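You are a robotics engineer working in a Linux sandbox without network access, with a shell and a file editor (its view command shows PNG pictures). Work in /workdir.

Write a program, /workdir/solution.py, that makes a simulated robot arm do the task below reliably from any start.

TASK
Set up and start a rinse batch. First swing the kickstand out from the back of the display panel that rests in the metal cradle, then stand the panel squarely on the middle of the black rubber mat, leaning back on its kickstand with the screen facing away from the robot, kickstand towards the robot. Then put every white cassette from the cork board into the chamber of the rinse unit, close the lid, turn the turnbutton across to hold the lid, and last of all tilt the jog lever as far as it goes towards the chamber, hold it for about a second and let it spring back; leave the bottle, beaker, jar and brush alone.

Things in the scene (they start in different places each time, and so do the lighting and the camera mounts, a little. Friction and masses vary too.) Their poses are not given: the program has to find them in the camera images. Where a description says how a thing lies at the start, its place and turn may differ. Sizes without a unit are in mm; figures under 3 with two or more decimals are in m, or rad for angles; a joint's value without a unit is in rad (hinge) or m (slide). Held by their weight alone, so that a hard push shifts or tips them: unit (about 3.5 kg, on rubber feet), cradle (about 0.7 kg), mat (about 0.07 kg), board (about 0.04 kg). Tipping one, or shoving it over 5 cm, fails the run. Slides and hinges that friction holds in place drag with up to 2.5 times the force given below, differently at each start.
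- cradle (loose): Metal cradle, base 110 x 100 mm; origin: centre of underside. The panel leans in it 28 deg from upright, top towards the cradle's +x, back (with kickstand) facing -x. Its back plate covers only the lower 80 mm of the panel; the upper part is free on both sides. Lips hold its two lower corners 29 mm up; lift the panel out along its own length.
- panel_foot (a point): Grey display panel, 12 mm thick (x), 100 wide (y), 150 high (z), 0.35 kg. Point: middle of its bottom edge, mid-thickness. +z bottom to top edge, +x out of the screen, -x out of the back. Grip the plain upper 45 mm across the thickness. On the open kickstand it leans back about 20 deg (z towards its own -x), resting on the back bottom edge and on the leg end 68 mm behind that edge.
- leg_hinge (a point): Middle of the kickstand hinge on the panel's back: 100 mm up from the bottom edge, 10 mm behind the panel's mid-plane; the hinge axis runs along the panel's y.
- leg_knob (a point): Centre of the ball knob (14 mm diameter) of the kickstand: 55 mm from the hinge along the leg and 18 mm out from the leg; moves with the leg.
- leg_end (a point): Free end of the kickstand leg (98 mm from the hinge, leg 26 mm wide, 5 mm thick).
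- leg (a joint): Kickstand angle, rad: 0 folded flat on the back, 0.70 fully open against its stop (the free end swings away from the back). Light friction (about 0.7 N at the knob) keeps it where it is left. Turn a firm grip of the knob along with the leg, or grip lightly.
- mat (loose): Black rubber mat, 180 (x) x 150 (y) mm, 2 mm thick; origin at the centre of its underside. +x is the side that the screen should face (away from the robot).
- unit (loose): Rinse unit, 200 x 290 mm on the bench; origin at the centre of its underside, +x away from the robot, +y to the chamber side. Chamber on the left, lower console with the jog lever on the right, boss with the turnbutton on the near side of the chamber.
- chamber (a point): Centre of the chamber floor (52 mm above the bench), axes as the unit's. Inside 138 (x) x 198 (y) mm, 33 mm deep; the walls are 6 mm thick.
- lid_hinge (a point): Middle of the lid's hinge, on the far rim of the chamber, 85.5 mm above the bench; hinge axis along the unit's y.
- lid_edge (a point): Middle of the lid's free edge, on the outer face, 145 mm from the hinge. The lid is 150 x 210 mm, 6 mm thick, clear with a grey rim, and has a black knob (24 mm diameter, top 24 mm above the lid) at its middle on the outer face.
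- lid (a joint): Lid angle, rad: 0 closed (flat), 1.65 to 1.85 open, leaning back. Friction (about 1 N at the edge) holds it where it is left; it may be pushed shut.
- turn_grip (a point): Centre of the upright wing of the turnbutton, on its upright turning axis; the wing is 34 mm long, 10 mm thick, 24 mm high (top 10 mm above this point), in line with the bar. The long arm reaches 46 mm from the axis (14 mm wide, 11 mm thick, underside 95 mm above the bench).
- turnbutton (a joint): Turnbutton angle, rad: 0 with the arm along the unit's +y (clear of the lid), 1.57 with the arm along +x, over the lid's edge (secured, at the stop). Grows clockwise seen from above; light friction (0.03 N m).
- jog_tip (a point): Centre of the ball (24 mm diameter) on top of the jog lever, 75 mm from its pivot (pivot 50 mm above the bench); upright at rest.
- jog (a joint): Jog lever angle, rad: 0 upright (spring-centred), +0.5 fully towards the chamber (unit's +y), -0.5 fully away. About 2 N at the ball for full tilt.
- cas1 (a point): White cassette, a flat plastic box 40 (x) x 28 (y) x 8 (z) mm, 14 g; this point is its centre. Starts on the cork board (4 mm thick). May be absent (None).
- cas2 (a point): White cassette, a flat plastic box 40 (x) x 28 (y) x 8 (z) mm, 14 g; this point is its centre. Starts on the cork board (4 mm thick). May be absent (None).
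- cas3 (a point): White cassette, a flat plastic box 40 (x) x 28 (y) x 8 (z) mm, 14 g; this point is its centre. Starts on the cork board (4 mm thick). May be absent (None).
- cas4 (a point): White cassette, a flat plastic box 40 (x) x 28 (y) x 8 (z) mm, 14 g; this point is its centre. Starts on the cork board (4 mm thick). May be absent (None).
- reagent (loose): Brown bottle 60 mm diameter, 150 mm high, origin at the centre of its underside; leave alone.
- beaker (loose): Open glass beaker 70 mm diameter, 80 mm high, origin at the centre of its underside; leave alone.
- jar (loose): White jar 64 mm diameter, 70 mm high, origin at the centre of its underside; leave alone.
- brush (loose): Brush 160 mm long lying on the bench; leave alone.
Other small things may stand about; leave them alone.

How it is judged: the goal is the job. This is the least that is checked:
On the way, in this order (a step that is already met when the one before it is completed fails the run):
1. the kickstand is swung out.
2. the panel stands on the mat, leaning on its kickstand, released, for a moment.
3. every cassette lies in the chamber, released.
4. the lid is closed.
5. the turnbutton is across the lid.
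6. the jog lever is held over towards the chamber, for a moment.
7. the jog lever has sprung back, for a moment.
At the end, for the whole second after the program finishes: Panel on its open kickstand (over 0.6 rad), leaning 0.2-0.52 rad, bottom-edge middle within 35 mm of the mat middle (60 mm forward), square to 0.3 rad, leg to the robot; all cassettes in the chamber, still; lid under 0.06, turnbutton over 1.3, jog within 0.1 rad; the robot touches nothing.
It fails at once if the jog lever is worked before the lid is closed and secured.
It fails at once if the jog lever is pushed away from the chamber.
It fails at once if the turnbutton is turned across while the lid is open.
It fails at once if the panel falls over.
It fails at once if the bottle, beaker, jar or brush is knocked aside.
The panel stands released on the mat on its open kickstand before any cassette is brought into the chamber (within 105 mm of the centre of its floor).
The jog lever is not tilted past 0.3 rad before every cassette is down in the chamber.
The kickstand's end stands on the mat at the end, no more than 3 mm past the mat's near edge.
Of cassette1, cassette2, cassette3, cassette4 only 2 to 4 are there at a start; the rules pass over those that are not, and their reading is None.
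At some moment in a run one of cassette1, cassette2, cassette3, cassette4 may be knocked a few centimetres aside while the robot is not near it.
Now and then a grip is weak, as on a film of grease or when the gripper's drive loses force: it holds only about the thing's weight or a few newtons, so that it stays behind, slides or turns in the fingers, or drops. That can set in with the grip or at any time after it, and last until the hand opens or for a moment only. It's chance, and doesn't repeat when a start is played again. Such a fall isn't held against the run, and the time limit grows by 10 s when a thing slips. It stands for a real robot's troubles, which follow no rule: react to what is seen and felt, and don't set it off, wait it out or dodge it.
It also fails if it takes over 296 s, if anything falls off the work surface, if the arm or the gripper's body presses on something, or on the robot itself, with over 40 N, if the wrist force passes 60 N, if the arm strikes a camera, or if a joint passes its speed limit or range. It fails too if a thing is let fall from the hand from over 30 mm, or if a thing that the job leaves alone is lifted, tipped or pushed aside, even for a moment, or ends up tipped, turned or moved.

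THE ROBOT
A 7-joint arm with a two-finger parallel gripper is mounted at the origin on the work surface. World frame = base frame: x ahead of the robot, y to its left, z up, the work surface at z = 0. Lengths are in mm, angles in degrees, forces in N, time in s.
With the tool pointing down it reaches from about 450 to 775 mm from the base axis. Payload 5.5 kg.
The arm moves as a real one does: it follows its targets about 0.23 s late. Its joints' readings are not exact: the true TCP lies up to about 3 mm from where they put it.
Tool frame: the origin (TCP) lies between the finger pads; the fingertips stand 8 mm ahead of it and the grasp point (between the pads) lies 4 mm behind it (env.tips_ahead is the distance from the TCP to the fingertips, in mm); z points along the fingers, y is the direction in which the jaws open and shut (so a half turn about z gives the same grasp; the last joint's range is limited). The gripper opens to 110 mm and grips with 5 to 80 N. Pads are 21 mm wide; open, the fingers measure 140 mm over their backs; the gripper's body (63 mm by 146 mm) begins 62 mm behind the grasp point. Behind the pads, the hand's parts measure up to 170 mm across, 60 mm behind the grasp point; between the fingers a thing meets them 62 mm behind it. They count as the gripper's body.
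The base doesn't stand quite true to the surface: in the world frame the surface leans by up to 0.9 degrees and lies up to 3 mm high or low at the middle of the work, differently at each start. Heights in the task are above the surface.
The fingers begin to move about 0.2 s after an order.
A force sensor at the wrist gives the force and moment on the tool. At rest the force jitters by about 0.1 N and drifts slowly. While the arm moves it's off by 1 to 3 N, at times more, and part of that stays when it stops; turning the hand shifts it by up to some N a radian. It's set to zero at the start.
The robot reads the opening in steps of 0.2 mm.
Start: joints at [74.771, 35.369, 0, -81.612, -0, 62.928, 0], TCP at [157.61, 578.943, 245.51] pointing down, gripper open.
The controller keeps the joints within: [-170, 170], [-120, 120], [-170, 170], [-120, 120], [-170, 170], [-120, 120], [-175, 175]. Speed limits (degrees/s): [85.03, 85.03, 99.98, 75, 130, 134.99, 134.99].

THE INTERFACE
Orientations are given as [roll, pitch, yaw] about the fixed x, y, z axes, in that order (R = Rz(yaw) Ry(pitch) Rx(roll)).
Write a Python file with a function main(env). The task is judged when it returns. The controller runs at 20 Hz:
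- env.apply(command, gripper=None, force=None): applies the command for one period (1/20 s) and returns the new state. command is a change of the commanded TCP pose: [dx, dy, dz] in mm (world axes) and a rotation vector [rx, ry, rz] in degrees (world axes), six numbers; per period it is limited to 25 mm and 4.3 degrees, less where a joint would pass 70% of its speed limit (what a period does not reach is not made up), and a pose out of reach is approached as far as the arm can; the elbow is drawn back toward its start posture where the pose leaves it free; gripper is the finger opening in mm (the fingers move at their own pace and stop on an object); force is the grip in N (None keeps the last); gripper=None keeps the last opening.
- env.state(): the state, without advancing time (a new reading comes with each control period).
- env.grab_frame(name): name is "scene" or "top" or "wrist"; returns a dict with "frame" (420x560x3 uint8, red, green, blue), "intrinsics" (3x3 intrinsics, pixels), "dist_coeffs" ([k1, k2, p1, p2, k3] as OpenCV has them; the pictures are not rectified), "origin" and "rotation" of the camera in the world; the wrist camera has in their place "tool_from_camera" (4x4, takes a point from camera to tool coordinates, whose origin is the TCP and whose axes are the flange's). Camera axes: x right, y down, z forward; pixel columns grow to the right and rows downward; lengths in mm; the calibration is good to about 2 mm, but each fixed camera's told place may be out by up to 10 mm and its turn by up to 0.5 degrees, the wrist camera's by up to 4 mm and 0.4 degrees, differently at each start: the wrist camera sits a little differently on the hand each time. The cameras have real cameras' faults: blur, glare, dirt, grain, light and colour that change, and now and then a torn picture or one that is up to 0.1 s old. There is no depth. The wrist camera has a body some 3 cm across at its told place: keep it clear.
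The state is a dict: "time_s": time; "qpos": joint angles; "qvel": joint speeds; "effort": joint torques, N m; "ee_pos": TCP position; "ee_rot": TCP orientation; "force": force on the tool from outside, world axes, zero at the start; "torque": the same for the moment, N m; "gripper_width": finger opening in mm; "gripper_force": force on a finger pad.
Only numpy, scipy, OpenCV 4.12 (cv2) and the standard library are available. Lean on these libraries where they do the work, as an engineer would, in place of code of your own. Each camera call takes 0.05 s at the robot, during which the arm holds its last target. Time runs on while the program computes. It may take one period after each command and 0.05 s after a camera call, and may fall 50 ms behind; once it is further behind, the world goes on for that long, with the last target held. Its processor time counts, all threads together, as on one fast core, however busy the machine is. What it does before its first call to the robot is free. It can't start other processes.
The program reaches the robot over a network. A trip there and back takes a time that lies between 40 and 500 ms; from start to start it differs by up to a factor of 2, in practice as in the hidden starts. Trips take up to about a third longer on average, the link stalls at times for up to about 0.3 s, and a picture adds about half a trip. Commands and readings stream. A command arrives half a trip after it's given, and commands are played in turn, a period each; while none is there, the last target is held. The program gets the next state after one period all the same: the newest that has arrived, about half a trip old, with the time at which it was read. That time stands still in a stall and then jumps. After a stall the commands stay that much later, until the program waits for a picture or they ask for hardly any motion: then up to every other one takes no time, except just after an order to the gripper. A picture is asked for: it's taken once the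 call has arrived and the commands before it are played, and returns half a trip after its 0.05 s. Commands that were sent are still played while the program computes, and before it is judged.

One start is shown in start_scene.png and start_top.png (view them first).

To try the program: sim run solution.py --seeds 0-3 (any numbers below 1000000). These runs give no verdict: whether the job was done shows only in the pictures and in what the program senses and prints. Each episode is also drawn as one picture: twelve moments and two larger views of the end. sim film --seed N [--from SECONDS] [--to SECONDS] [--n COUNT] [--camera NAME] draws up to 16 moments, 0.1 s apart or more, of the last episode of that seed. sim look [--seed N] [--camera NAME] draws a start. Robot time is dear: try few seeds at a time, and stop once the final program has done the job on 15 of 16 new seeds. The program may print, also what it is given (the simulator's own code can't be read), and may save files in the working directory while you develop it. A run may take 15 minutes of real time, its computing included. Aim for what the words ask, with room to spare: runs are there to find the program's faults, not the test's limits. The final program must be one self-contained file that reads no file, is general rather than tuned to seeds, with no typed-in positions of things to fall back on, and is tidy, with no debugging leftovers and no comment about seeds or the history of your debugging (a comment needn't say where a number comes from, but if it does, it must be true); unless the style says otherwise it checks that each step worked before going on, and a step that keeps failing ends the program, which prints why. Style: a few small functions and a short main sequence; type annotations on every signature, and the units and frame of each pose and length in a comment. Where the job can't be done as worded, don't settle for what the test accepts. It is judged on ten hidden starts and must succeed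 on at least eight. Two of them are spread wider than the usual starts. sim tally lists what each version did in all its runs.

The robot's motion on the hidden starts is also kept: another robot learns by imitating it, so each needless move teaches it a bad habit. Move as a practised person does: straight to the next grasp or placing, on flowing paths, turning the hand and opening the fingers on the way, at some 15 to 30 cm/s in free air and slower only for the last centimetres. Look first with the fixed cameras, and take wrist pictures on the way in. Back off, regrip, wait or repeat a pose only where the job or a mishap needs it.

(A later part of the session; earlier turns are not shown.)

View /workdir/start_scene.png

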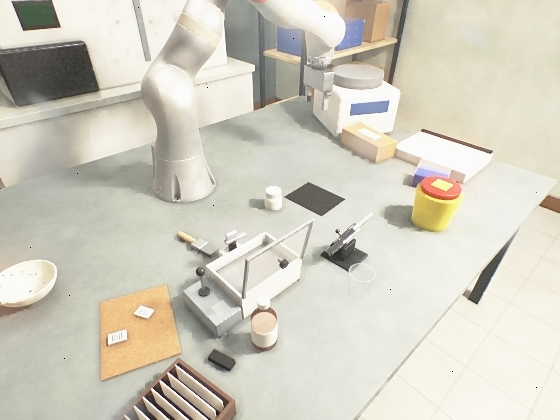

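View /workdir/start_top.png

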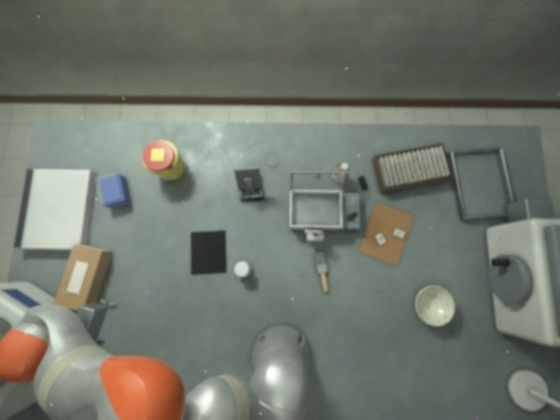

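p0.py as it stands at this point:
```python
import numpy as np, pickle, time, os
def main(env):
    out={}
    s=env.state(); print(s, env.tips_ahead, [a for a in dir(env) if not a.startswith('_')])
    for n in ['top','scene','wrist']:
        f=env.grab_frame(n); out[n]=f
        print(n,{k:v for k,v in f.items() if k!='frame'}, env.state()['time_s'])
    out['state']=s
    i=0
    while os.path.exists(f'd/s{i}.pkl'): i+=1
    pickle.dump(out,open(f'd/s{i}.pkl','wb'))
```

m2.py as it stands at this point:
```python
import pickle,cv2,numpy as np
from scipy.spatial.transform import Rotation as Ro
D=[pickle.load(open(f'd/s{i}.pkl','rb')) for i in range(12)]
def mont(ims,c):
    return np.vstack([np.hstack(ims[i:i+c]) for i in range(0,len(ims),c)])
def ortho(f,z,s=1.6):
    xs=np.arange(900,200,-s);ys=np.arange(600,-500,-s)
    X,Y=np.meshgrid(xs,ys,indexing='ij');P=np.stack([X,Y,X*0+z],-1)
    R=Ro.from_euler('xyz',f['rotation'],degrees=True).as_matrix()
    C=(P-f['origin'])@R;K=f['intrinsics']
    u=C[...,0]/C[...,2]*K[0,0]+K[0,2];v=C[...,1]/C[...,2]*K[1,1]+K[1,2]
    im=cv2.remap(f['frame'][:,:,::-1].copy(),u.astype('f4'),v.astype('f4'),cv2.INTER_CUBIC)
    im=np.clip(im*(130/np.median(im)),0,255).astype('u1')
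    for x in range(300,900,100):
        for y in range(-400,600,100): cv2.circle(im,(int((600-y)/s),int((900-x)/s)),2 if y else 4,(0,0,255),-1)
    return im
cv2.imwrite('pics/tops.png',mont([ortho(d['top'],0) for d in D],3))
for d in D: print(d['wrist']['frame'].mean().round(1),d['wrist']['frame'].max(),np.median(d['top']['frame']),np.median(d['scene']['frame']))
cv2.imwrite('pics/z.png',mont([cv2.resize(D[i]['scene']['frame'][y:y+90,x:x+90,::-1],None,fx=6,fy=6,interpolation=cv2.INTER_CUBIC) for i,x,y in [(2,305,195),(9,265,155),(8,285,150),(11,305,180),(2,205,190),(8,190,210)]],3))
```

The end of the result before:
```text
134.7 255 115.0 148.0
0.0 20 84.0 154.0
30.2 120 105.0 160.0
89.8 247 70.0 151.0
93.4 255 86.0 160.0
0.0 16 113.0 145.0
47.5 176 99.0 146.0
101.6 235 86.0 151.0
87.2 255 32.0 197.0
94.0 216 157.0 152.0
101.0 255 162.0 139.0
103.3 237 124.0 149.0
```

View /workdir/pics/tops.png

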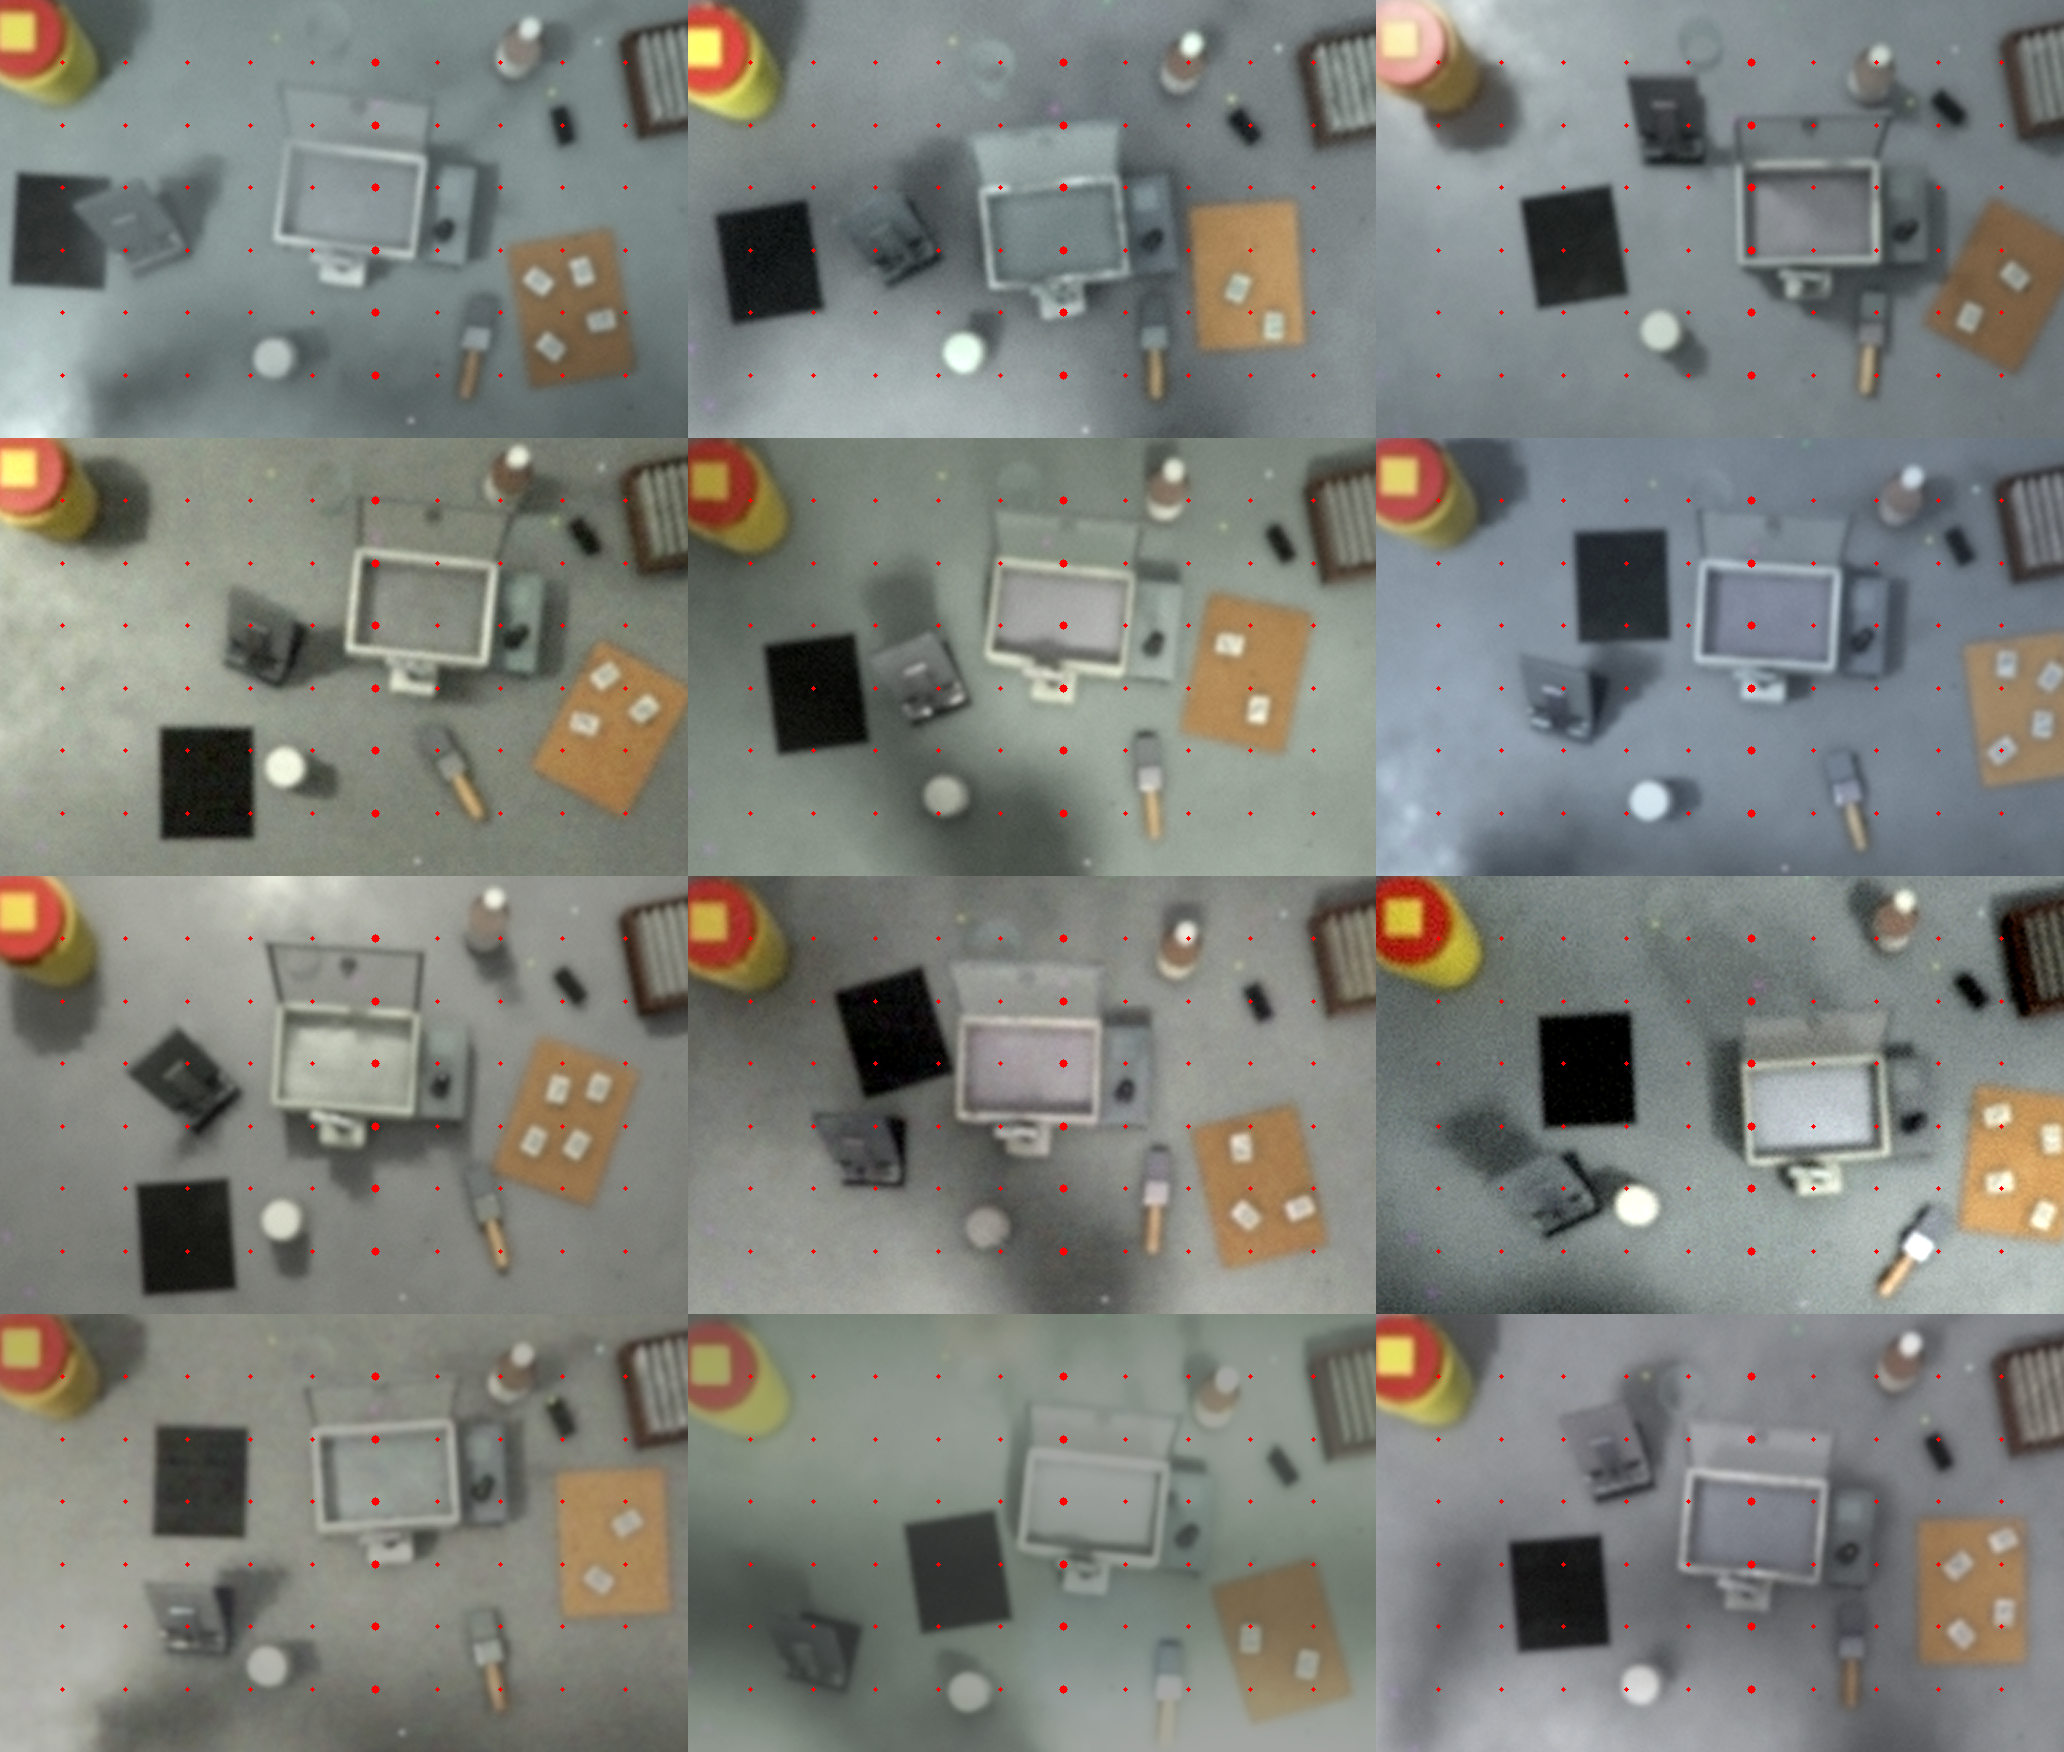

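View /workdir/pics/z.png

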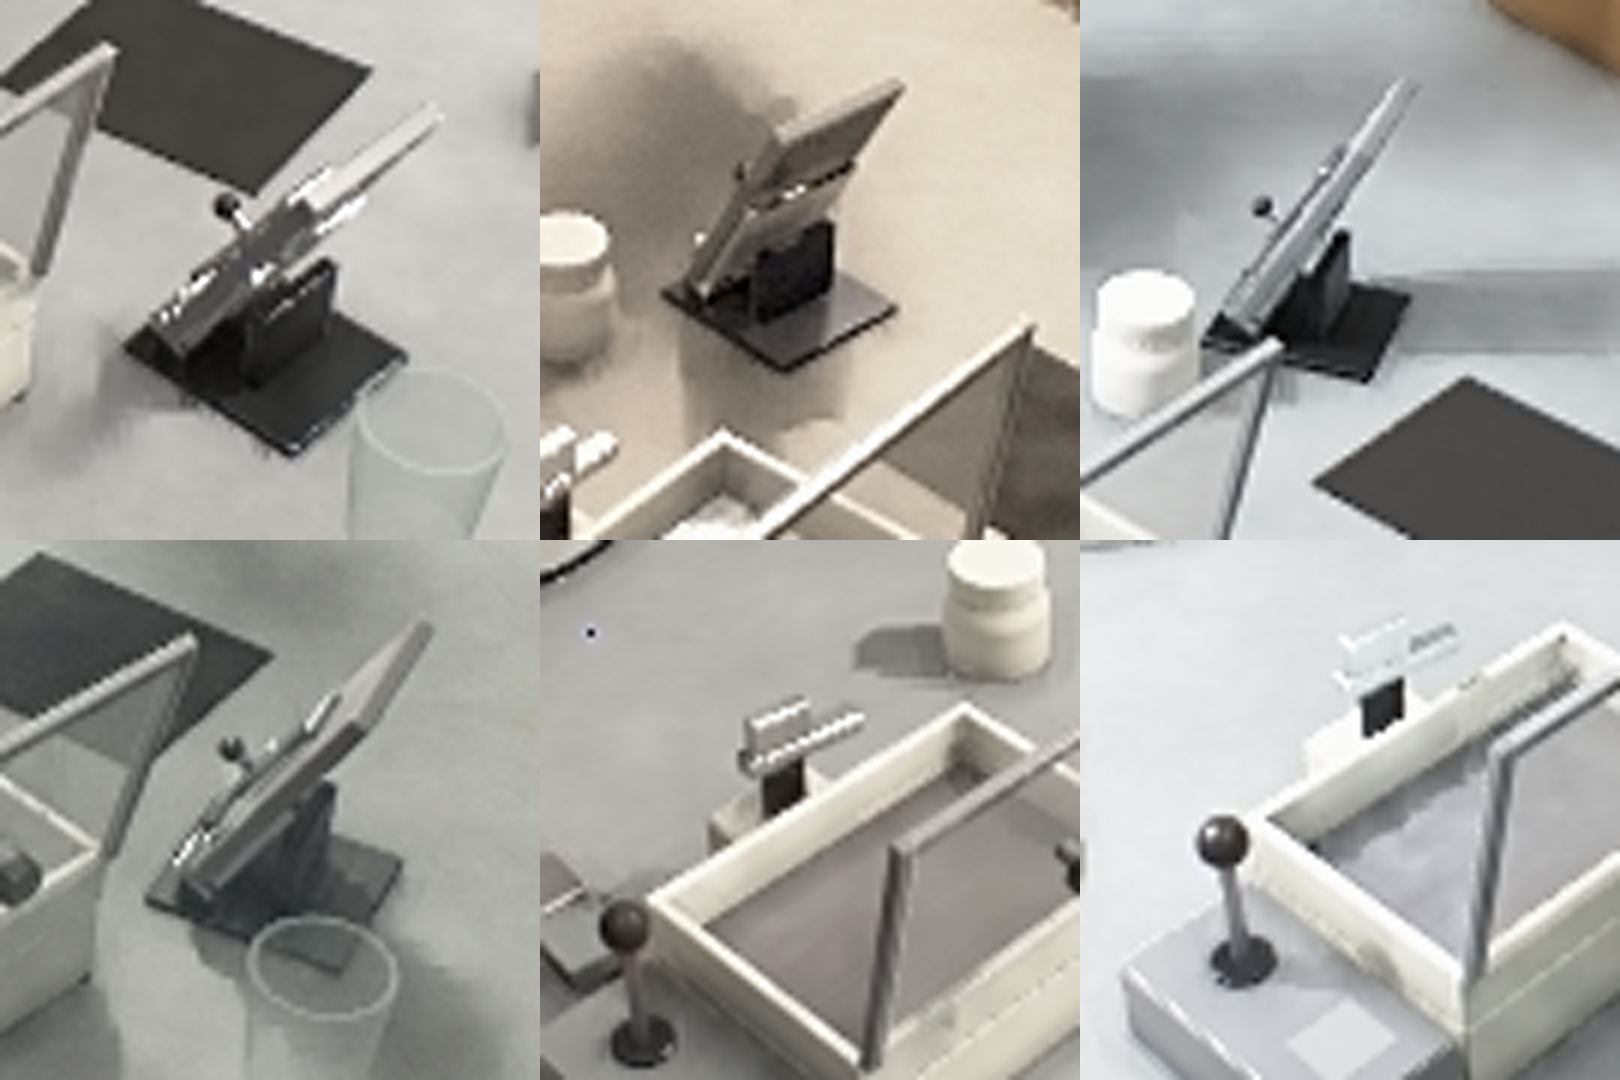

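```bash
cd /workdir; cat > ex1.py <<'E'
import numpy as np, pickle, os
from scipy.spatial.transform import Rotation as Ro
DOWN=np.diag([-1.,1,-1])
def rot(p): return Ro.from_rotvec([p[3],p[4],0],degrees=True).as_matrix()@Ro.from_euler('z',p[5],degrees=True).as_matrix()@DOWN
def main(env):
    s=env.state(); cur=np.r_[s['ee_pos'],0,0,s['ee_rot'][2]+180]
    Rc=Ro.from_euler('xyz',s['ee_rot'],degrees=True).as_matrix()
    log=[];pics=[]
    def step(p,g=None):
        nonlocal cur,Rc
        R=rot(p); d=np.r_[p[:3]-cur[:3],Ro.from_matrix(R@Rc.T).as_rotvec(degrees=True)]
        s=env.apply(d,g); cur=p.copy();Rc=R; log.append((p.copy(),s))
    def go(p,g=None):
        p=np.array(p,float);a=cur.copy()
        n=int(max(np.linalg.norm(p[:3]-a[:3])/8,np.abs(p[3:]-a[3:]).max()/1.8,8))
        for i in range(1,n+1): step(a+(p-a)*(1-np.cos(np.pi*i/n))/2,g)
        for i in range(10): step(p,g)
    def snap(n='wrist'):
        f=env.grab_frame(n); f['state']=env.state(); f['name']=n; pics.append(f); print(n,f['frame'].mean().round(),f['state']['time_s'],f['state']['ee_pos'].round(1),cur)
    snap('top');snap('scene');snap();snap()
    cx,cy,cw,ux,uy,bx,by=CFG
    c,s_=np.cos(np.radians(cw)),np.sin(np.radians(cw))
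    def C(x,y,z,t,psi=0): return [cx+c*x-s_*y,cy+s_*x+c*y,z,-s_*t,c*t,cw+psi]
    go(C(-60,0,250,0));snap()
    go(C(-90,0,170,-15));snap()
    go(C(-70,0,125,-15),40);snap()
    go(C(-40,0,220,0,70),110);snap()
    go([ux-60,uy+60,290,0,0,0]);snap()
    go([ux-100,uy+40,190,0,0,0]);snap()
    go([ux-60,uy-100,200,0,0,-60]);snap()
    go([bx,by,200,0,0,-30]);snap()
    go([bx,by,80,0,0,-30],50);snap()
    go([bx,by,80,0,0,-30],0);go(cur);snap()
    pickle.dump((log,pics),open(OUT,'wb'))
E
(cat ex1.py; echo "CFG=(690,130,0,560,-130,480,-400);OUT='d/e2.pkl'") > t.py; sim run t.py --seeds 2
(cat ex1.py; echo "CFG=(510,270,25,540,-30,460,-300);OUT='d/e1.pkl'") > t.py; sim run t.py --seeds 1
cat > m3.py <<'E'
import pickle,cv2,numpy as np,sys
log,pics=pickle.load(open(f'd/e{sys.argv[1]}.pkl','rb'))
ims=[p['frame'][:,:,::-1] for p in pics if p['name']=='wrist']
cv2.imwrite(f'pics/w{sys.argv[1]}.png',np.vstack([np.hstack(ims[i:i+3]) for i in range(0,12,3)]))
E
python3 m3.py 1; python3 m3.py 2
```

View /workdir/pics/w2.png

View /workdir/pics/w1.png

```text
seed 2: stopped at 7.10 s: the force at the wrist passed 60 N (7.1 s)
  peaks (forces smoothed over 0.04 s; joint_speed as a share of its limit): {'wrist_N': 69.1, 'joint_speed': 0.61}
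  printed:
    top 73.0 0.2167 [157.6 578.9 245.5] [157.5751052  578.94330816 245.5041221    0.           0.
      74.7748089 ]
    scene 147.0 0.375 [157.6 579.  245.5] [157.5751052  578.94330816 245.5041221    0.           0.
      74.7748089 ]
    wrist 90.0 0.5167 [157.6 578.9 245.5] [157.5751052  578.94330816 245.5041221    0.           0.
      74.7748089 ]
    wrist 90.0 0.6583 [157.6 579.  245.5] [157.5751052  578.94330816 245.5041221    0.           0.
      74.7748089 ]
    wrist 98.0 5.5167 [630. 130. 250.] [630. 130. 250.  -0.   0.   0.]
    wrist 100.0 6.6667 [605.6 130.1 183.5] [600. 130. 170.   0. -15.   0.]
seed 2 drawn, picture: /workdir/pics/film_13_2.png
1 run
seed 1: ran (22.21 s)
  peaks (forces smoothed over 0.04 s; joint_speed as a share of its limit): {'wrist_N': 1.99, 'joint_speed': 0.59}
  printed:
    top 87.0 0.1167 [157.6 578.9 245.5] [157.59877921 578.93129378 245.49547148   0.           0.
      74.77199785]
    scene 151.0 0.25 [157.6 579.  245.5] [157.59877921 578.93129378 245.49547148   0.           0.
      74.77199785]
    wrist 0.0 0.4167 [157.6 579.  245.5] [157.59877921 578.93129378 245.49547148   0.           0.
      74.77199785]
    wrist 0.0 0.575 [157.6 578.9 245.5] [157.59877921 578.93129378 245.49547148   0.           0.
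      74.77199785]
    wrist 0.0 3.9917 [455.6 244.7 250. ] [455.62153278 244.6429043  250.          -0.           0.
      25.        ]
    wrist 0.0 5.1667 [431.1 233.2 177. ] [428.43229917 231.96435644 170.           6.33927393 -13.59461681
      25.        ]
    wrist 0.0 6.2333 [449.  241.6 132. ] [446.55845491 240.41672168 125.           6.33927393 -13.59461681
      25.        ]
    wrist 0.0 8.8083 [476.3 254.3 226.8] [473.74768852 253.09526953 220.          -0.           0.
      95.        ]
    wrist 0.0 12.075 [482.6  31.3 296.8] [480.  30. 290.   0.   0.   0.]
    wrist 0.0 13.4 [442.6  11.3 197. ] [440.  10. 190.   0.   0.   0.]
    wrist 0.0 15.725 [ 482.5 -128.7  206.8] [ 480. -130.  200.    0.    0.  -60.]
    wrist 1.0 17.45 [ 462.6 -298.5  206.8] [ 460. -300.  200.    0.    0.  -30.]
    wrist 0.0 18.9083 [ 462.5 -298.8   87. ] [ 460. -300.   80.    0.    0.  -30.]
    wrist 0.0 20.875 [ 462.5 -298.7   86.8] [ 460. -300.   80.    0.    0.  -30.]
seed 1 drawn, picture: /workdir/pics/film_14_1.png
1 run
Traceback (most recent call last):
  File "/workdir/m3.py", line 2, in <module>
    log,pics=pickle.load(open(f'd/e{sys.argv[1]}.pkl','rb'))
                         ~~~~^^^^^^^^^^^^^^^^^^^^^^^^^^^^^^
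FileNotFoundError: [Errno 2] No such file or directory: 'd/e2.pkl'
```

```text
The path /workdir/pics/w2.png does not exist. Please provide a valid path.
```

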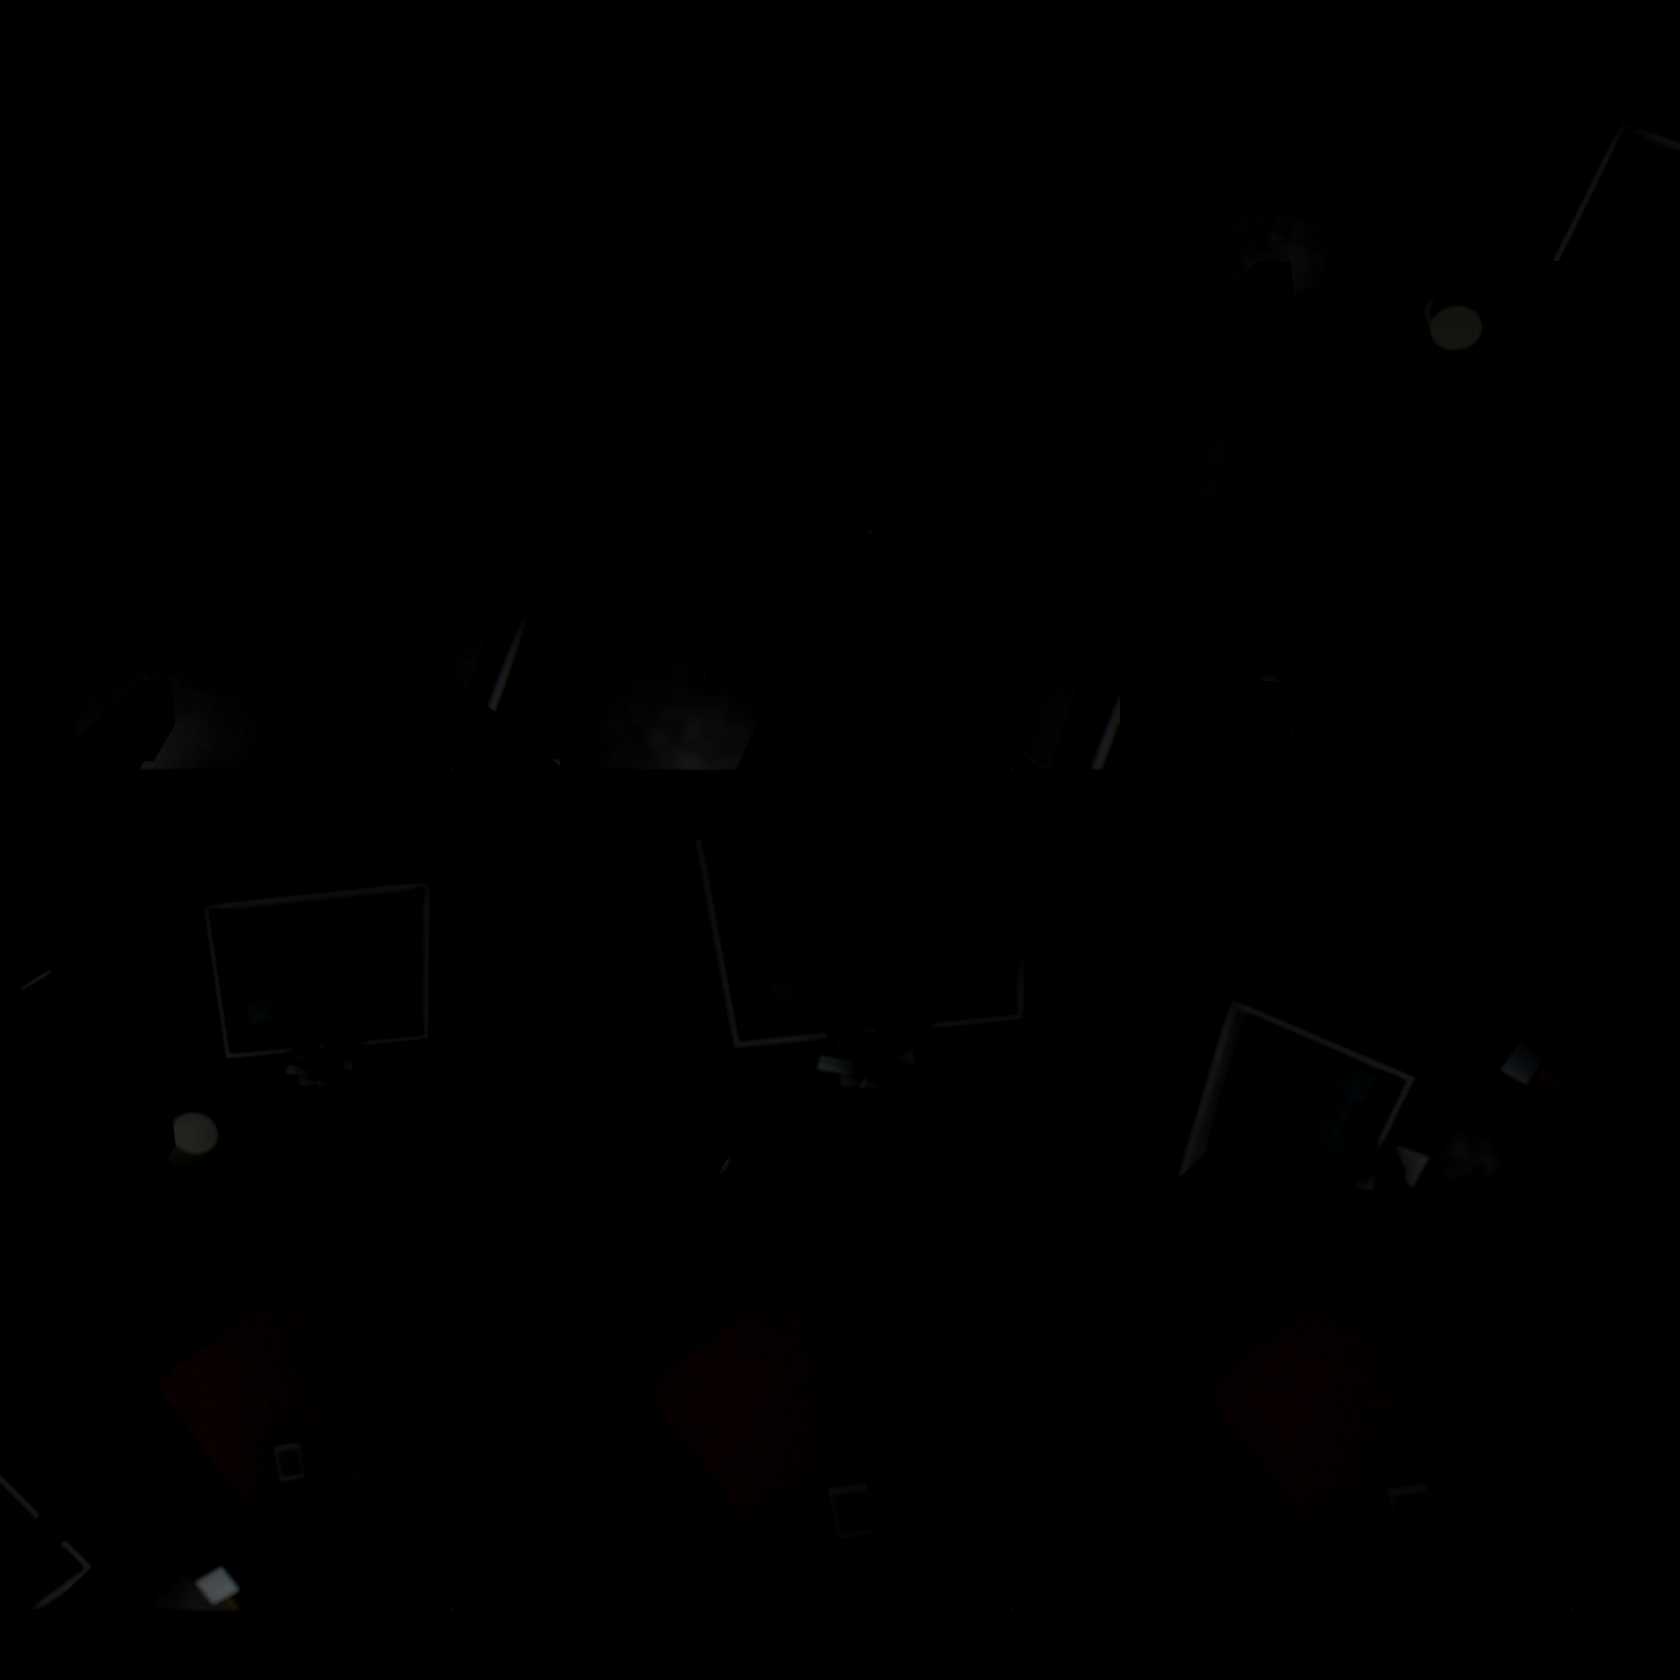

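View /workdir/pics/film_13_2.png

```bash
cd /workdir; cat > k.py <<'E'
import pickle,numpy as np
np.set_printoptions(precision=2,suppress=True,linewidth=200)
log,pics=pickle.load(open('d/e1.pkl','rb'))
for p,s in log[::6]: print(round(s['time_s'],2),p,s['ee_pos'],s['qpos'],s['force'],s['gripper_width'])
for p in pics[2:]: print(p['frame'].max(), np.percentile(p['frame'],[50,90,99,99.9]))
E
python3 k.py; for s in 1 5 2; do sim look --seed $s --camera wrist; done
```

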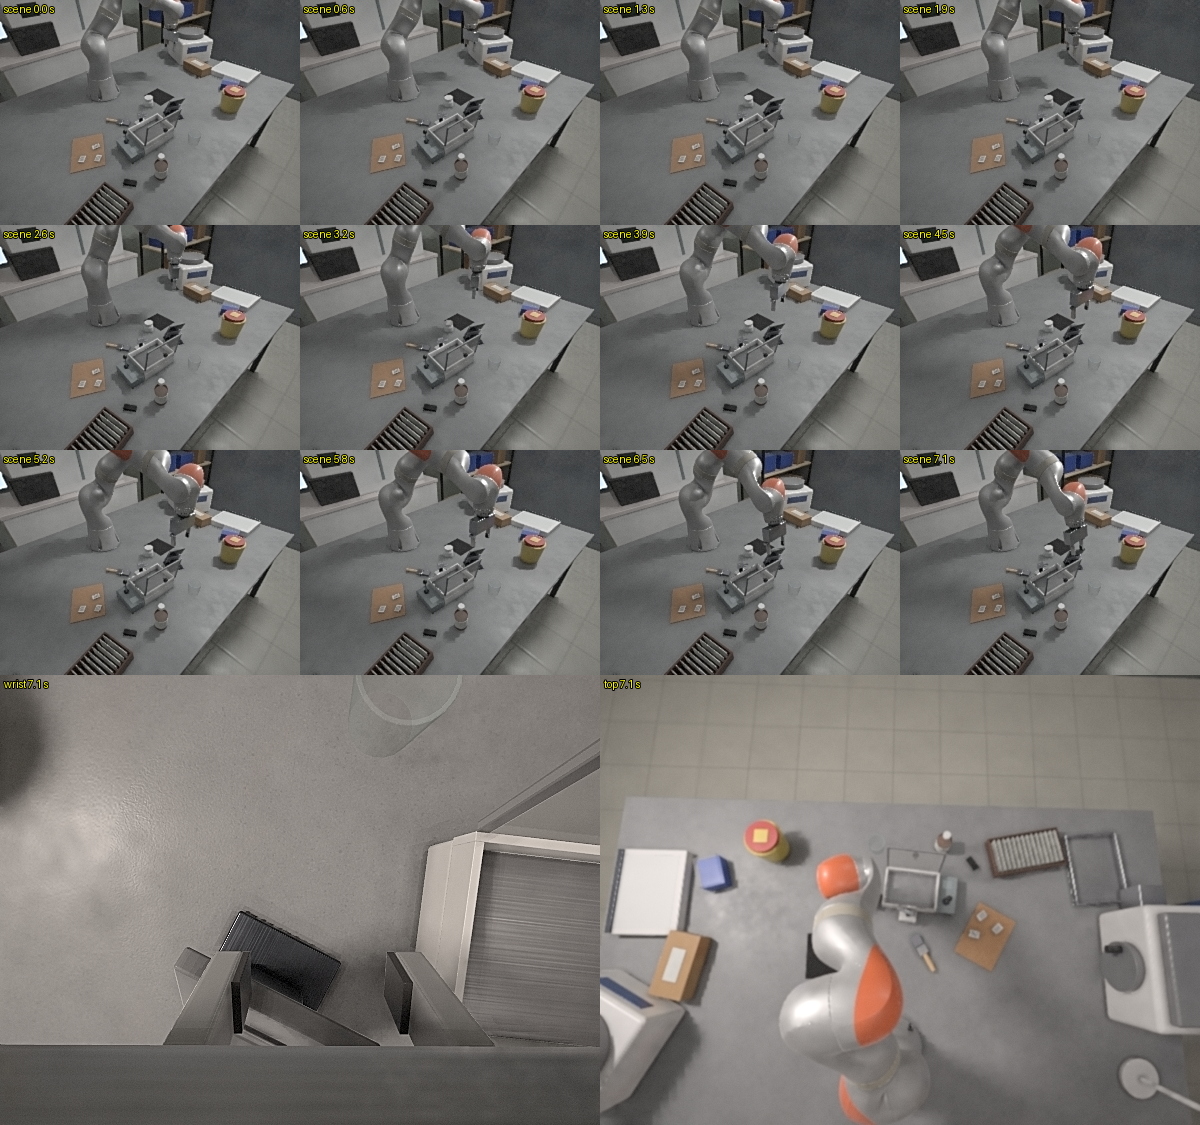

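```text
0.62 [157.84 578.66 245.5    0.     0.    74.73] [157.62 578.95 245.52] [ 74.77  35.37  -0.   -81.61   0.    62.93  -0.  ] [ 0.11  0.07 -0.03] 110.432
0.93 [169.35 565.75 245.67   0.     0.    72.81] [158.84 577.53 245.51] [ 74.66  35.28  -0.06 -81.77   0.04  62.92   0.03] [-0.67  0.62 -0.17] 110.432
1.23 [196.83 534.93 246.09   0.     0.    68.22] [170.86 564.23 245.71] [ 73.57  34.13  -0.63 -83.66   0.4   62.21   0.3 ] [-1.    0.71  0.18] 110.432
1.52 [237.07 489.79 246.7    0.     0.    61.5 ] [197.   535.3  246.13] [ 71.1   31.81  -1.86 -87.43   1.12  60.78   0.72] [-0.32 -0.1   0.36] 110.432
1.82 [285.4  435.57 247.43   0.     0.    53.43] [236.77 491.4  246.78] [ 67.05  28.86  -3.78 -92.14   2.11  59.07   0.97] [-0.1   1.34  0.79] 110.432
2.12 [336.2  378.59 248.2    0.     0.    44.94] [285.96 436.65 247.47] [ 61.53  26.14  -6.22 -96.39   3.22  57.65   0.69] [-0.94  1.57  0.17] 110.432
2.42 [383.56 325.47 248.91   0.     0.    37.03] [336.14 380.45 248.22] [ 55.3   24.53  -8.69 -98.88   4.28  56.91  -0.09] [-0.54 -0.78  0.17] 110.432
2.73 [421.97 282.39 249.49   0.     0.    30.62] [382.8  327.83 248.9 ] [ 48.99  24.16 -10.77 -99.48   5.24  56.84  -1.02] [ 0.09 -1.5   0.85] 110.432
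3.02 [446.96 254.36 249.87   0.     0.    26.45] [420.6  284.87 249.47] [ 43.45  24.67 -12.04 -98.75   5.94  57.2   -1.66] [-0.12 -1.12 -0.01] 110.432
3.33 [455.62 244.64 250.     0.     0.    25.  ] [445.21 256.74 249.86] [ 39.44  25.35 -12.31 -97.69   6.2   57.62  -1.81] [-0.54 -0.14 -0.37] 110.432
3.62 [455.62 244.64 250.    -0.     0.    25.  ] [454.33 246.18 250.  ] [ 37.38  25.62 -11.65 -97.18   5.92  57.79  -1.54] [-0.22 -0.19 -0.39] 110.432
4.09 [453.03 243.43 242.36   0.61  -1.3   25.  ] [455.61 244.69 250.01] [ 35.93  25.57 -10.04 -97.11   5.1   57.76  -0.88] [-0.72  0.26 -0.18] 110.432
4.38 [431.03 233.18 177.64   5.73 -12.3   25.  ] [451.93 242.96 237.19] [  35.77   24.75   -9.49 -100.56    4.86   52.69   -0.66] [0.83 0.08 2.7 ] 110.432
4.68 [428.43 231.96 170.     6.34 -13.59  25.  ] [436.52 235.92 189.84] [  36.05   23.29   -8.77 -112.59    5.17   33.56   -0.71] [-1.3 -1.4 -2.1] 110.432
4.99 [428.43 231.96 170.     6.34 -13.59  25.  ] [431.47 233.48 177.88] [  36.01   23.09   -8.41 -115.94    5.24   27.86   -0.7 ] [-0.98 -0.42  0.02] 110.432
5.47 [443.9  239.18 131.59   6.34 -13.59  25.  ] [432.63 233.97 173.02] [  35.85   23.69   -8.23 -116.09    5.38   26.86   -0.82] [-1.55 -0.47  1.23] 105.72800000000001
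5.76 [446.56 240.42 125.     6.34 -13.59  25.  ] [444.66 239.63 143.29] [  34.66   28.42   -7.08 -114.64    6.15   23.58   -1.52] [-0.63  0.44 -1.52] 40.544
6.06 [446.56 240.42 125.     6.34 -13.59  25.  ] [448.7  241.44 132.84] [  34.16   30.05   -6.57 -114.1     6.22   22.47   -1.61] [-0.74 -0.31  0.01] 40.096
6.53 [448.2  241.18 130.72   5.96 -12.78  29.22] [449.16 241.71 132.2 ] [  34.05   30.19   -6.45 -113.97    6.09   22.52   -1.79] [-0.91 -0.12 -0.31] 44.8
6.83 [452.72 243.29 146.52   4.9  -10.52  40.86] [450.82 242.59 138.  ] [  33.27   29.89   -5.51 -112.81    4.37   24.81   -4.61] [-1.08 -0.04 -1.21] 109.312
7.12 [459.03 246.23 168.58   3.43  -7.36  57.11] [455.06 244.91 152.93] [  31.06   29.33   -2.81 -109.78    0.85   30.62  -12.75] [-1.18  0.9   0.45] 109.984
7.43 [465.61 249.3  191.58   1.9   -4.07  74.06] [461.39 247.96 174.79] [  27.87   29.03    1.2  -105.2    -2.66   38.85  -26.13] [-0.16 -0.1   0.26] 109.984
7.73 [470.88 251.76 209.98   0.67  -1.43  87.62] [467.97 250.82 197.33] [  25.     29.26    4.96 -100.33   -4.97   46.96  -40.98] [-0.49 -0.58  1.26] 109.984
8.03 [473.56 253.01 219.35   0.04  -0.09  94.52] [473.09 252.93 215.11] [ 23.21  29.74   7.42 -96.38  -6.13  53.14 -53.23] [-0.03  1.38  0.57] 109.984
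8.33 [473.75 253.1  220.    -0.     0.    95.  ] [475.83 254.13 224.93] [ 22.7   30.08   8.17 -94.16  -6.34  56.46 -60.3 ] [0.12 0.2  0.26] 109.984
8.62 [473.75 253.1  220.    -0.     0.    95.  ] [476.27 254.28 226.61] [ 23.14  30.11   7.57 -93.78  -5.95  57.   -61.87] [ 0.32  0.35 -0.05] 109.984
9.11 [473.95 245.85 222.27   0.     0.    91.91] [476.3  253.82 226.94] [ 23.83  30.04   6.57 -93.77  -5.34  57.03 -62.3 ] [ 0.17  0.32 -0.06] 109.984
9.41 [474.53 225.04 228.8    0.     0.    83.05] [476.55 245.58 229.5 ] [ 24.08  29.41   5.12 -94.25  -4.38  57.12 -60.3 ] [-0.01  1.1  -0.72] 109.984
9.71 [475.42 193.39 238.73   0.     0.    69.57] [477.2  224.73 236.02] [ 23.91  27.95   2.51 -95.38  -2.71  57.47 -54.81] [0.38 0.8  0.71] 109.984
10.01 [476.5  154.99 250.78   0.     0.    53.23] [478.23 193.34 245.88] [ 23.22  25.95  -0.9  -96.79  -0.68  58.17 -46.3 ] [0.26 0.51 0.23] 109.984
10.31 [477.62 114.85 263.38   0.     0.    36.13] [479.41 155.39 257.79] [ 22.    23.85  -4.65 -98.06   1.28  59.25 -35.86] [ 1.34 -1.04  0.24] 109.984
10.61 [478.65  78.18 274.88   0.     0.    20.52] [480.52 116.45 270.04] [ 20.34  22.03  -8.15 -98.86   2.88  60.55 -25.02] [ 0.48 -0.28 -0.49] 109.984
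10.91 [479.45  49.75 283.8    0.     0.     8.41] [481.45  80.6  281.27] [ 18.4   20.67 -10.97 -99.13   4.02  61.88 -14.92] [-0.32  0.34  0.82] 109.984
11.21 [479.91  33.24 288.98   0.     0.     1.38] [482.15  52.49 290.12] [ 16.44  19.79 -12.7  -99.04   4.67  63.    -6.83] [-0.94 -0.26  0.63] 109.984
11.51 [480.  30. 290.   0.   0.   0.] [482.47  36.09 295.3 ] [ 14.76  19.33 -13.07 -98.87   4.8   63.66  -1.91] [-0.66 -0.69 -0.33] 109.984
11.81 [480.  30. 290.   0.   0.   0.] [482.54  31.68 296.65] [ 13.54  19.16 -12.21 -98.8    4.49  63.82  -0.29] [-1.04  0.11 -0.12] 109.984
12.28 [471.36  25.68 268.4    0.     0.     0.  ] [482.47  31.23 296.56] [ 12.3   19.08 -10.73 -98.83   3.95  63.77   0.31] [-0.71  0.21  0.51] 109.984
12.57 [445.03  12.51 202.57   0.     0.     0.  ] [472.48  25.89 269.82] [  11.19   19.63   -9.96 -102.43    3.92   59.55   -0.27] [-0.08  0.45  1.95] 109.984
12.88 [440.  10. 190.   0.   0.   0.] [450.43  14.87 214.55] [   9.38   21.71   -9.12 -109.21    4.39   50.75   -1.96] [-1.11 -0.43 -1.74] 109.984
13.18 [440.  10. 190.   0.   0.   0.] [443.3   11.56 198.44] [   8.54   22.47   -8.53 -111.13    4.4    48.03   -2.37] [-1.1   0.34  0.02] 109.984
13.65 [442.22   2.22 190.56   0.     0.    -3.33] [442.6   10.96 196.84] [   8.09   22.53   -8.08 -111.31    4.2    47.75   -2.15] [-0.77  0.33  0.1 ] 109.984
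13.94 [450.  -25.  192.5   0.    0.  -15. ] [445.27   1.82 197.46] [   7.46   22.77   -8.82 -110.87    4.69   48.01    0.16] [-1.35  1.01 -0.07] 109.984
14.25 [460.95 -63.33 195.24   0.     0.   -31.43] [453.21 -25.37 199.39] [   5.93   23.64  -11.38 -109.38    6.38   48.87    6.94] [-1.32 -0.19  1.63] 109.984
14.55 [ 471.6 -100.6  197.9    0.     0.   -47.4] [463.94 -62.55 202.03] [   3.87   25.14  -14.76 -106.95    8.75   50.21   16.4 ] [-1.75  1.09 -0.14] 109.984
14.85 [ 478.57 -124.99  199.64    0.      0.    -57.85] [474.19 -98.51 204.61] [   1.39   26.83  -17.21 -104.2    10.73   51.62   26.16] [-1.16  0.54  1.25] 109.984
15.14 [ 480. -130.  200.    0.    0.  -60.] [ 480.59 -121.43  206.29] [  -0.82   27.95  -17.85 -102.24   11.5    52.54   32.97] [-1.21  0.    0.33] 109.984
15.44 [ 480. -130.  200.    0.    0.  -60.] [ 482.33 -128.09  206.71] [  -2.46   28.13  -16.7  -101.67   10.93   52.7    35.6 ] [-1.18  0.66  0.28] 109.984
15.91 [ 478.26 -144.77  200.      0.      0.    -57.39] [ 482.51 -128.88  206.78] [  -4.12   27.96  -14.65 -101.6     9.72   52.59   36.78] [-1.34  1.29 -0.11] 109.984
16.23 [ 470.75 -208.65  200.      0.      0.    -46.12] [ 480.47 -148.16  206.77] [  -7.54   28.24  -13.04 -100.93    8.71   52.83   32.01] [-1.87  2.6  -0.19] 109.984
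16.52 [ 462.67 -277.31  200.      0.      0.    -34.  ] [ 474.19 -207.75  206.8 ] [-16.11  29.76 -10.35 -98.11   6.9   53.96  16.7 ] [-2.03  0.44 -0.97] 109.984
16.82 [ 460. -300.  200.    0.    0.  -30.] [ 466.53 -271.34  206.81] [-24.62  32.08  -7.68 -93.99   5.02  55.57   0.78] [-1.28  0.16 -0.92] 109.984
17.12 [ 460. -300.  200.    0.    0.  -30.] [ 462.98 -295.83  206.79] [-28.07  33.1   -6.25 -92.15   4.02  56.28  -5.06] [-1.32  0.26 -0.01] 109.984
17.6 [ 460.   -300.    188.54    0.      0.    -30.  ] [ 462.54 -298.72  206.75] [-29.02  33.2   -5.3  -91.93   3.39  56.34  -5.4 ] [-1.19  0.49  0.3 ] 109.984
17.9 [ 460.   -300.    121.46    0.      0.    -30.  ] [ 462.76 -298.91  195.05] [-29.3   34.14  -4.92 -92.37   3.28  54.92  -5.32] [-0.76  1.03  1.88] 58.912
18.2 [ 460. -300.   80.    0.    0.  -30.] [ 463.15 -299.18  138.66] [-29.87  39.1   -4.14 -93.84   3.38  48.49  -5.38] [-0.49  0.61  0.29] 49.952
18.5 [ 460. -300.   80.    0.    0.  -30.] [ 462.61 -298.84   94.47] [-30.36  43.34  -3.46 -94.41   3.33  43.7   -5.34] [-1.65  0.57 -0.5 ] 49.952
19.01 [ 460. -300.   80.    0.    0.  -30.] [ 462.55 -298.75   86.9 ] [-30.77  44.07  -2.88 -94.47   2.85  42.84  -4.97] [-1.16  0.23  0.15] 49.952
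19.29 [ 460. -300.   80.    0.    0.  -30.] [ 462.55 -298.79   86.81] [-30.89  44.08  -2.71 -94.47   2.68  42.83  -4.84] [-1.07  0.28  0.  ] 17.696
19.61 [ 460. -300.   80.    0.    0.  -30.] [ 462.55 -298.78   86.8 ] [-31.08  44.07  -2.45 -94.47   2.41  42.82  -4.65] [-1.15  0.24  0.18] 0.448
19.91 [ 460. -300.   80.    0.    0.  -30.] [ 462.54 -298.74   86.79] [-31.25  44.07  -2.2  -94.47   2.17  42.82  -4.46] [-1.12  0.13  0.  ] 0.448
20.21 [ 460. -300.   80.    0.    0.  -30.] [ 462.54 -298.77   86.77] [-31.41  44.07  -1.99 -94.47   1.94  42.81  -4.29] [-1.13  0.21  0.12] 0.448
20.51 [ 460. -300.   80.    0.    0.  -30.] [ 462.54 -298.8    86.82] [-31.55  44.06  -1.79 -94.47   1.74  42.81  -4.14] [-1.05  0.26  0.13] 0.448
20 [0. 0. 0. 0.]
22 [0. 0. 0. 0.]
31 [ 0.  0. 11. 20.]
44 [ 0.  0.  9. 22.]
44 [ 0.  0. 12. 23.]
34 [0. 0. 0. 3.]
38 [ 0.  0. 13. 34.]
34 [ 0.  0.  9. 18.]
41 [ 0.  0. 15. 22.]
83 [ 0.  0. 12. 75.]
44 [0. 0. 7. 9.]
44 [0. 0. 7. 9.]
picture: /workdir/pics/look_2.png
picture: /workdir/pics/look_3.png
picture: /workdir/pics/look_4.png
```

```bash
cd /workdir; python3 -c "
import cv2,numpy as np
cv2.imwrite('pics/z.png',np.hstack([cv2.imread(f'pics/look_{i}.png') for i in (2,3,4)]))"
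cat > p0.py <<'E'
import numpy as np, pickle
def main(env):
    out={}
    for n in ['top','scene','wrist']: out[n]=env.grab_frame(n)
    out['state']=env.state()
    out['more']=[(n,env.grab_frame(n)['frame']) for n in ['top','scene']*3]
    tag='%d_%d'%(out['top']['origin'][0]*10,out['scene']['origin'][0]*10)
    pickle.dump(out,open(f'd/n{tag}.pkl','wb')); print('TAG',tag,out['wrist']['frame'].mean().round(),env.state()['time_s'])
E
sim run p0.py --seeds 0-31 > o.txt; python3 - <<'E'
import re,os
t=open('o.txt').read()
for m in re.finditer(r'seed (\d+): ran.*?TAG (\S+) (\S+) (\S+)',t,re.S):
    os.rename(f'd/n{m[2]}.pkl',f'd/s{m[1]}.pkl'); print(m[1],m[3],m[4],end=' | ')
E
```

View /workdir/pics/z.png

```text
0 135.0 1.175 | 1 0.0 1.3417 | 2 90.0 1.3917 | 3 30.0 1.3167 | 4 93.0 1.3917 | 5 0.0 1.5083 | 6 102.0 1.4333 | 7 48.0 1.1667 | 8 87.0 1.375 | 9 94.0 1.325 | 10 103.0 1.5083 | 11 101.0 1.5583 | 12 0.0 1.3083 | 13 90.0 1.4 | 14 82.0 1.2083 | 15 105.0 1.3917 | 16 88.0 1.3167 | 17 9.0 1.1833 | 18 2.0 1.3 | 19 0.0 1.3333 | 20 0.0 1.375 | 21 0.0 1.25 | 22 0.0 1.675 | 23 160.0 1.1833 | 24 164.0 1.3167 | 25 48.0 1.45 | 26 94.0 1.1167 | 27 117.0 1.0917 | 28 67.0 1.3083 | 29 87.0 1.5917 | 30 84.0 1.325 | 31 0.0 1.0833 |
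```

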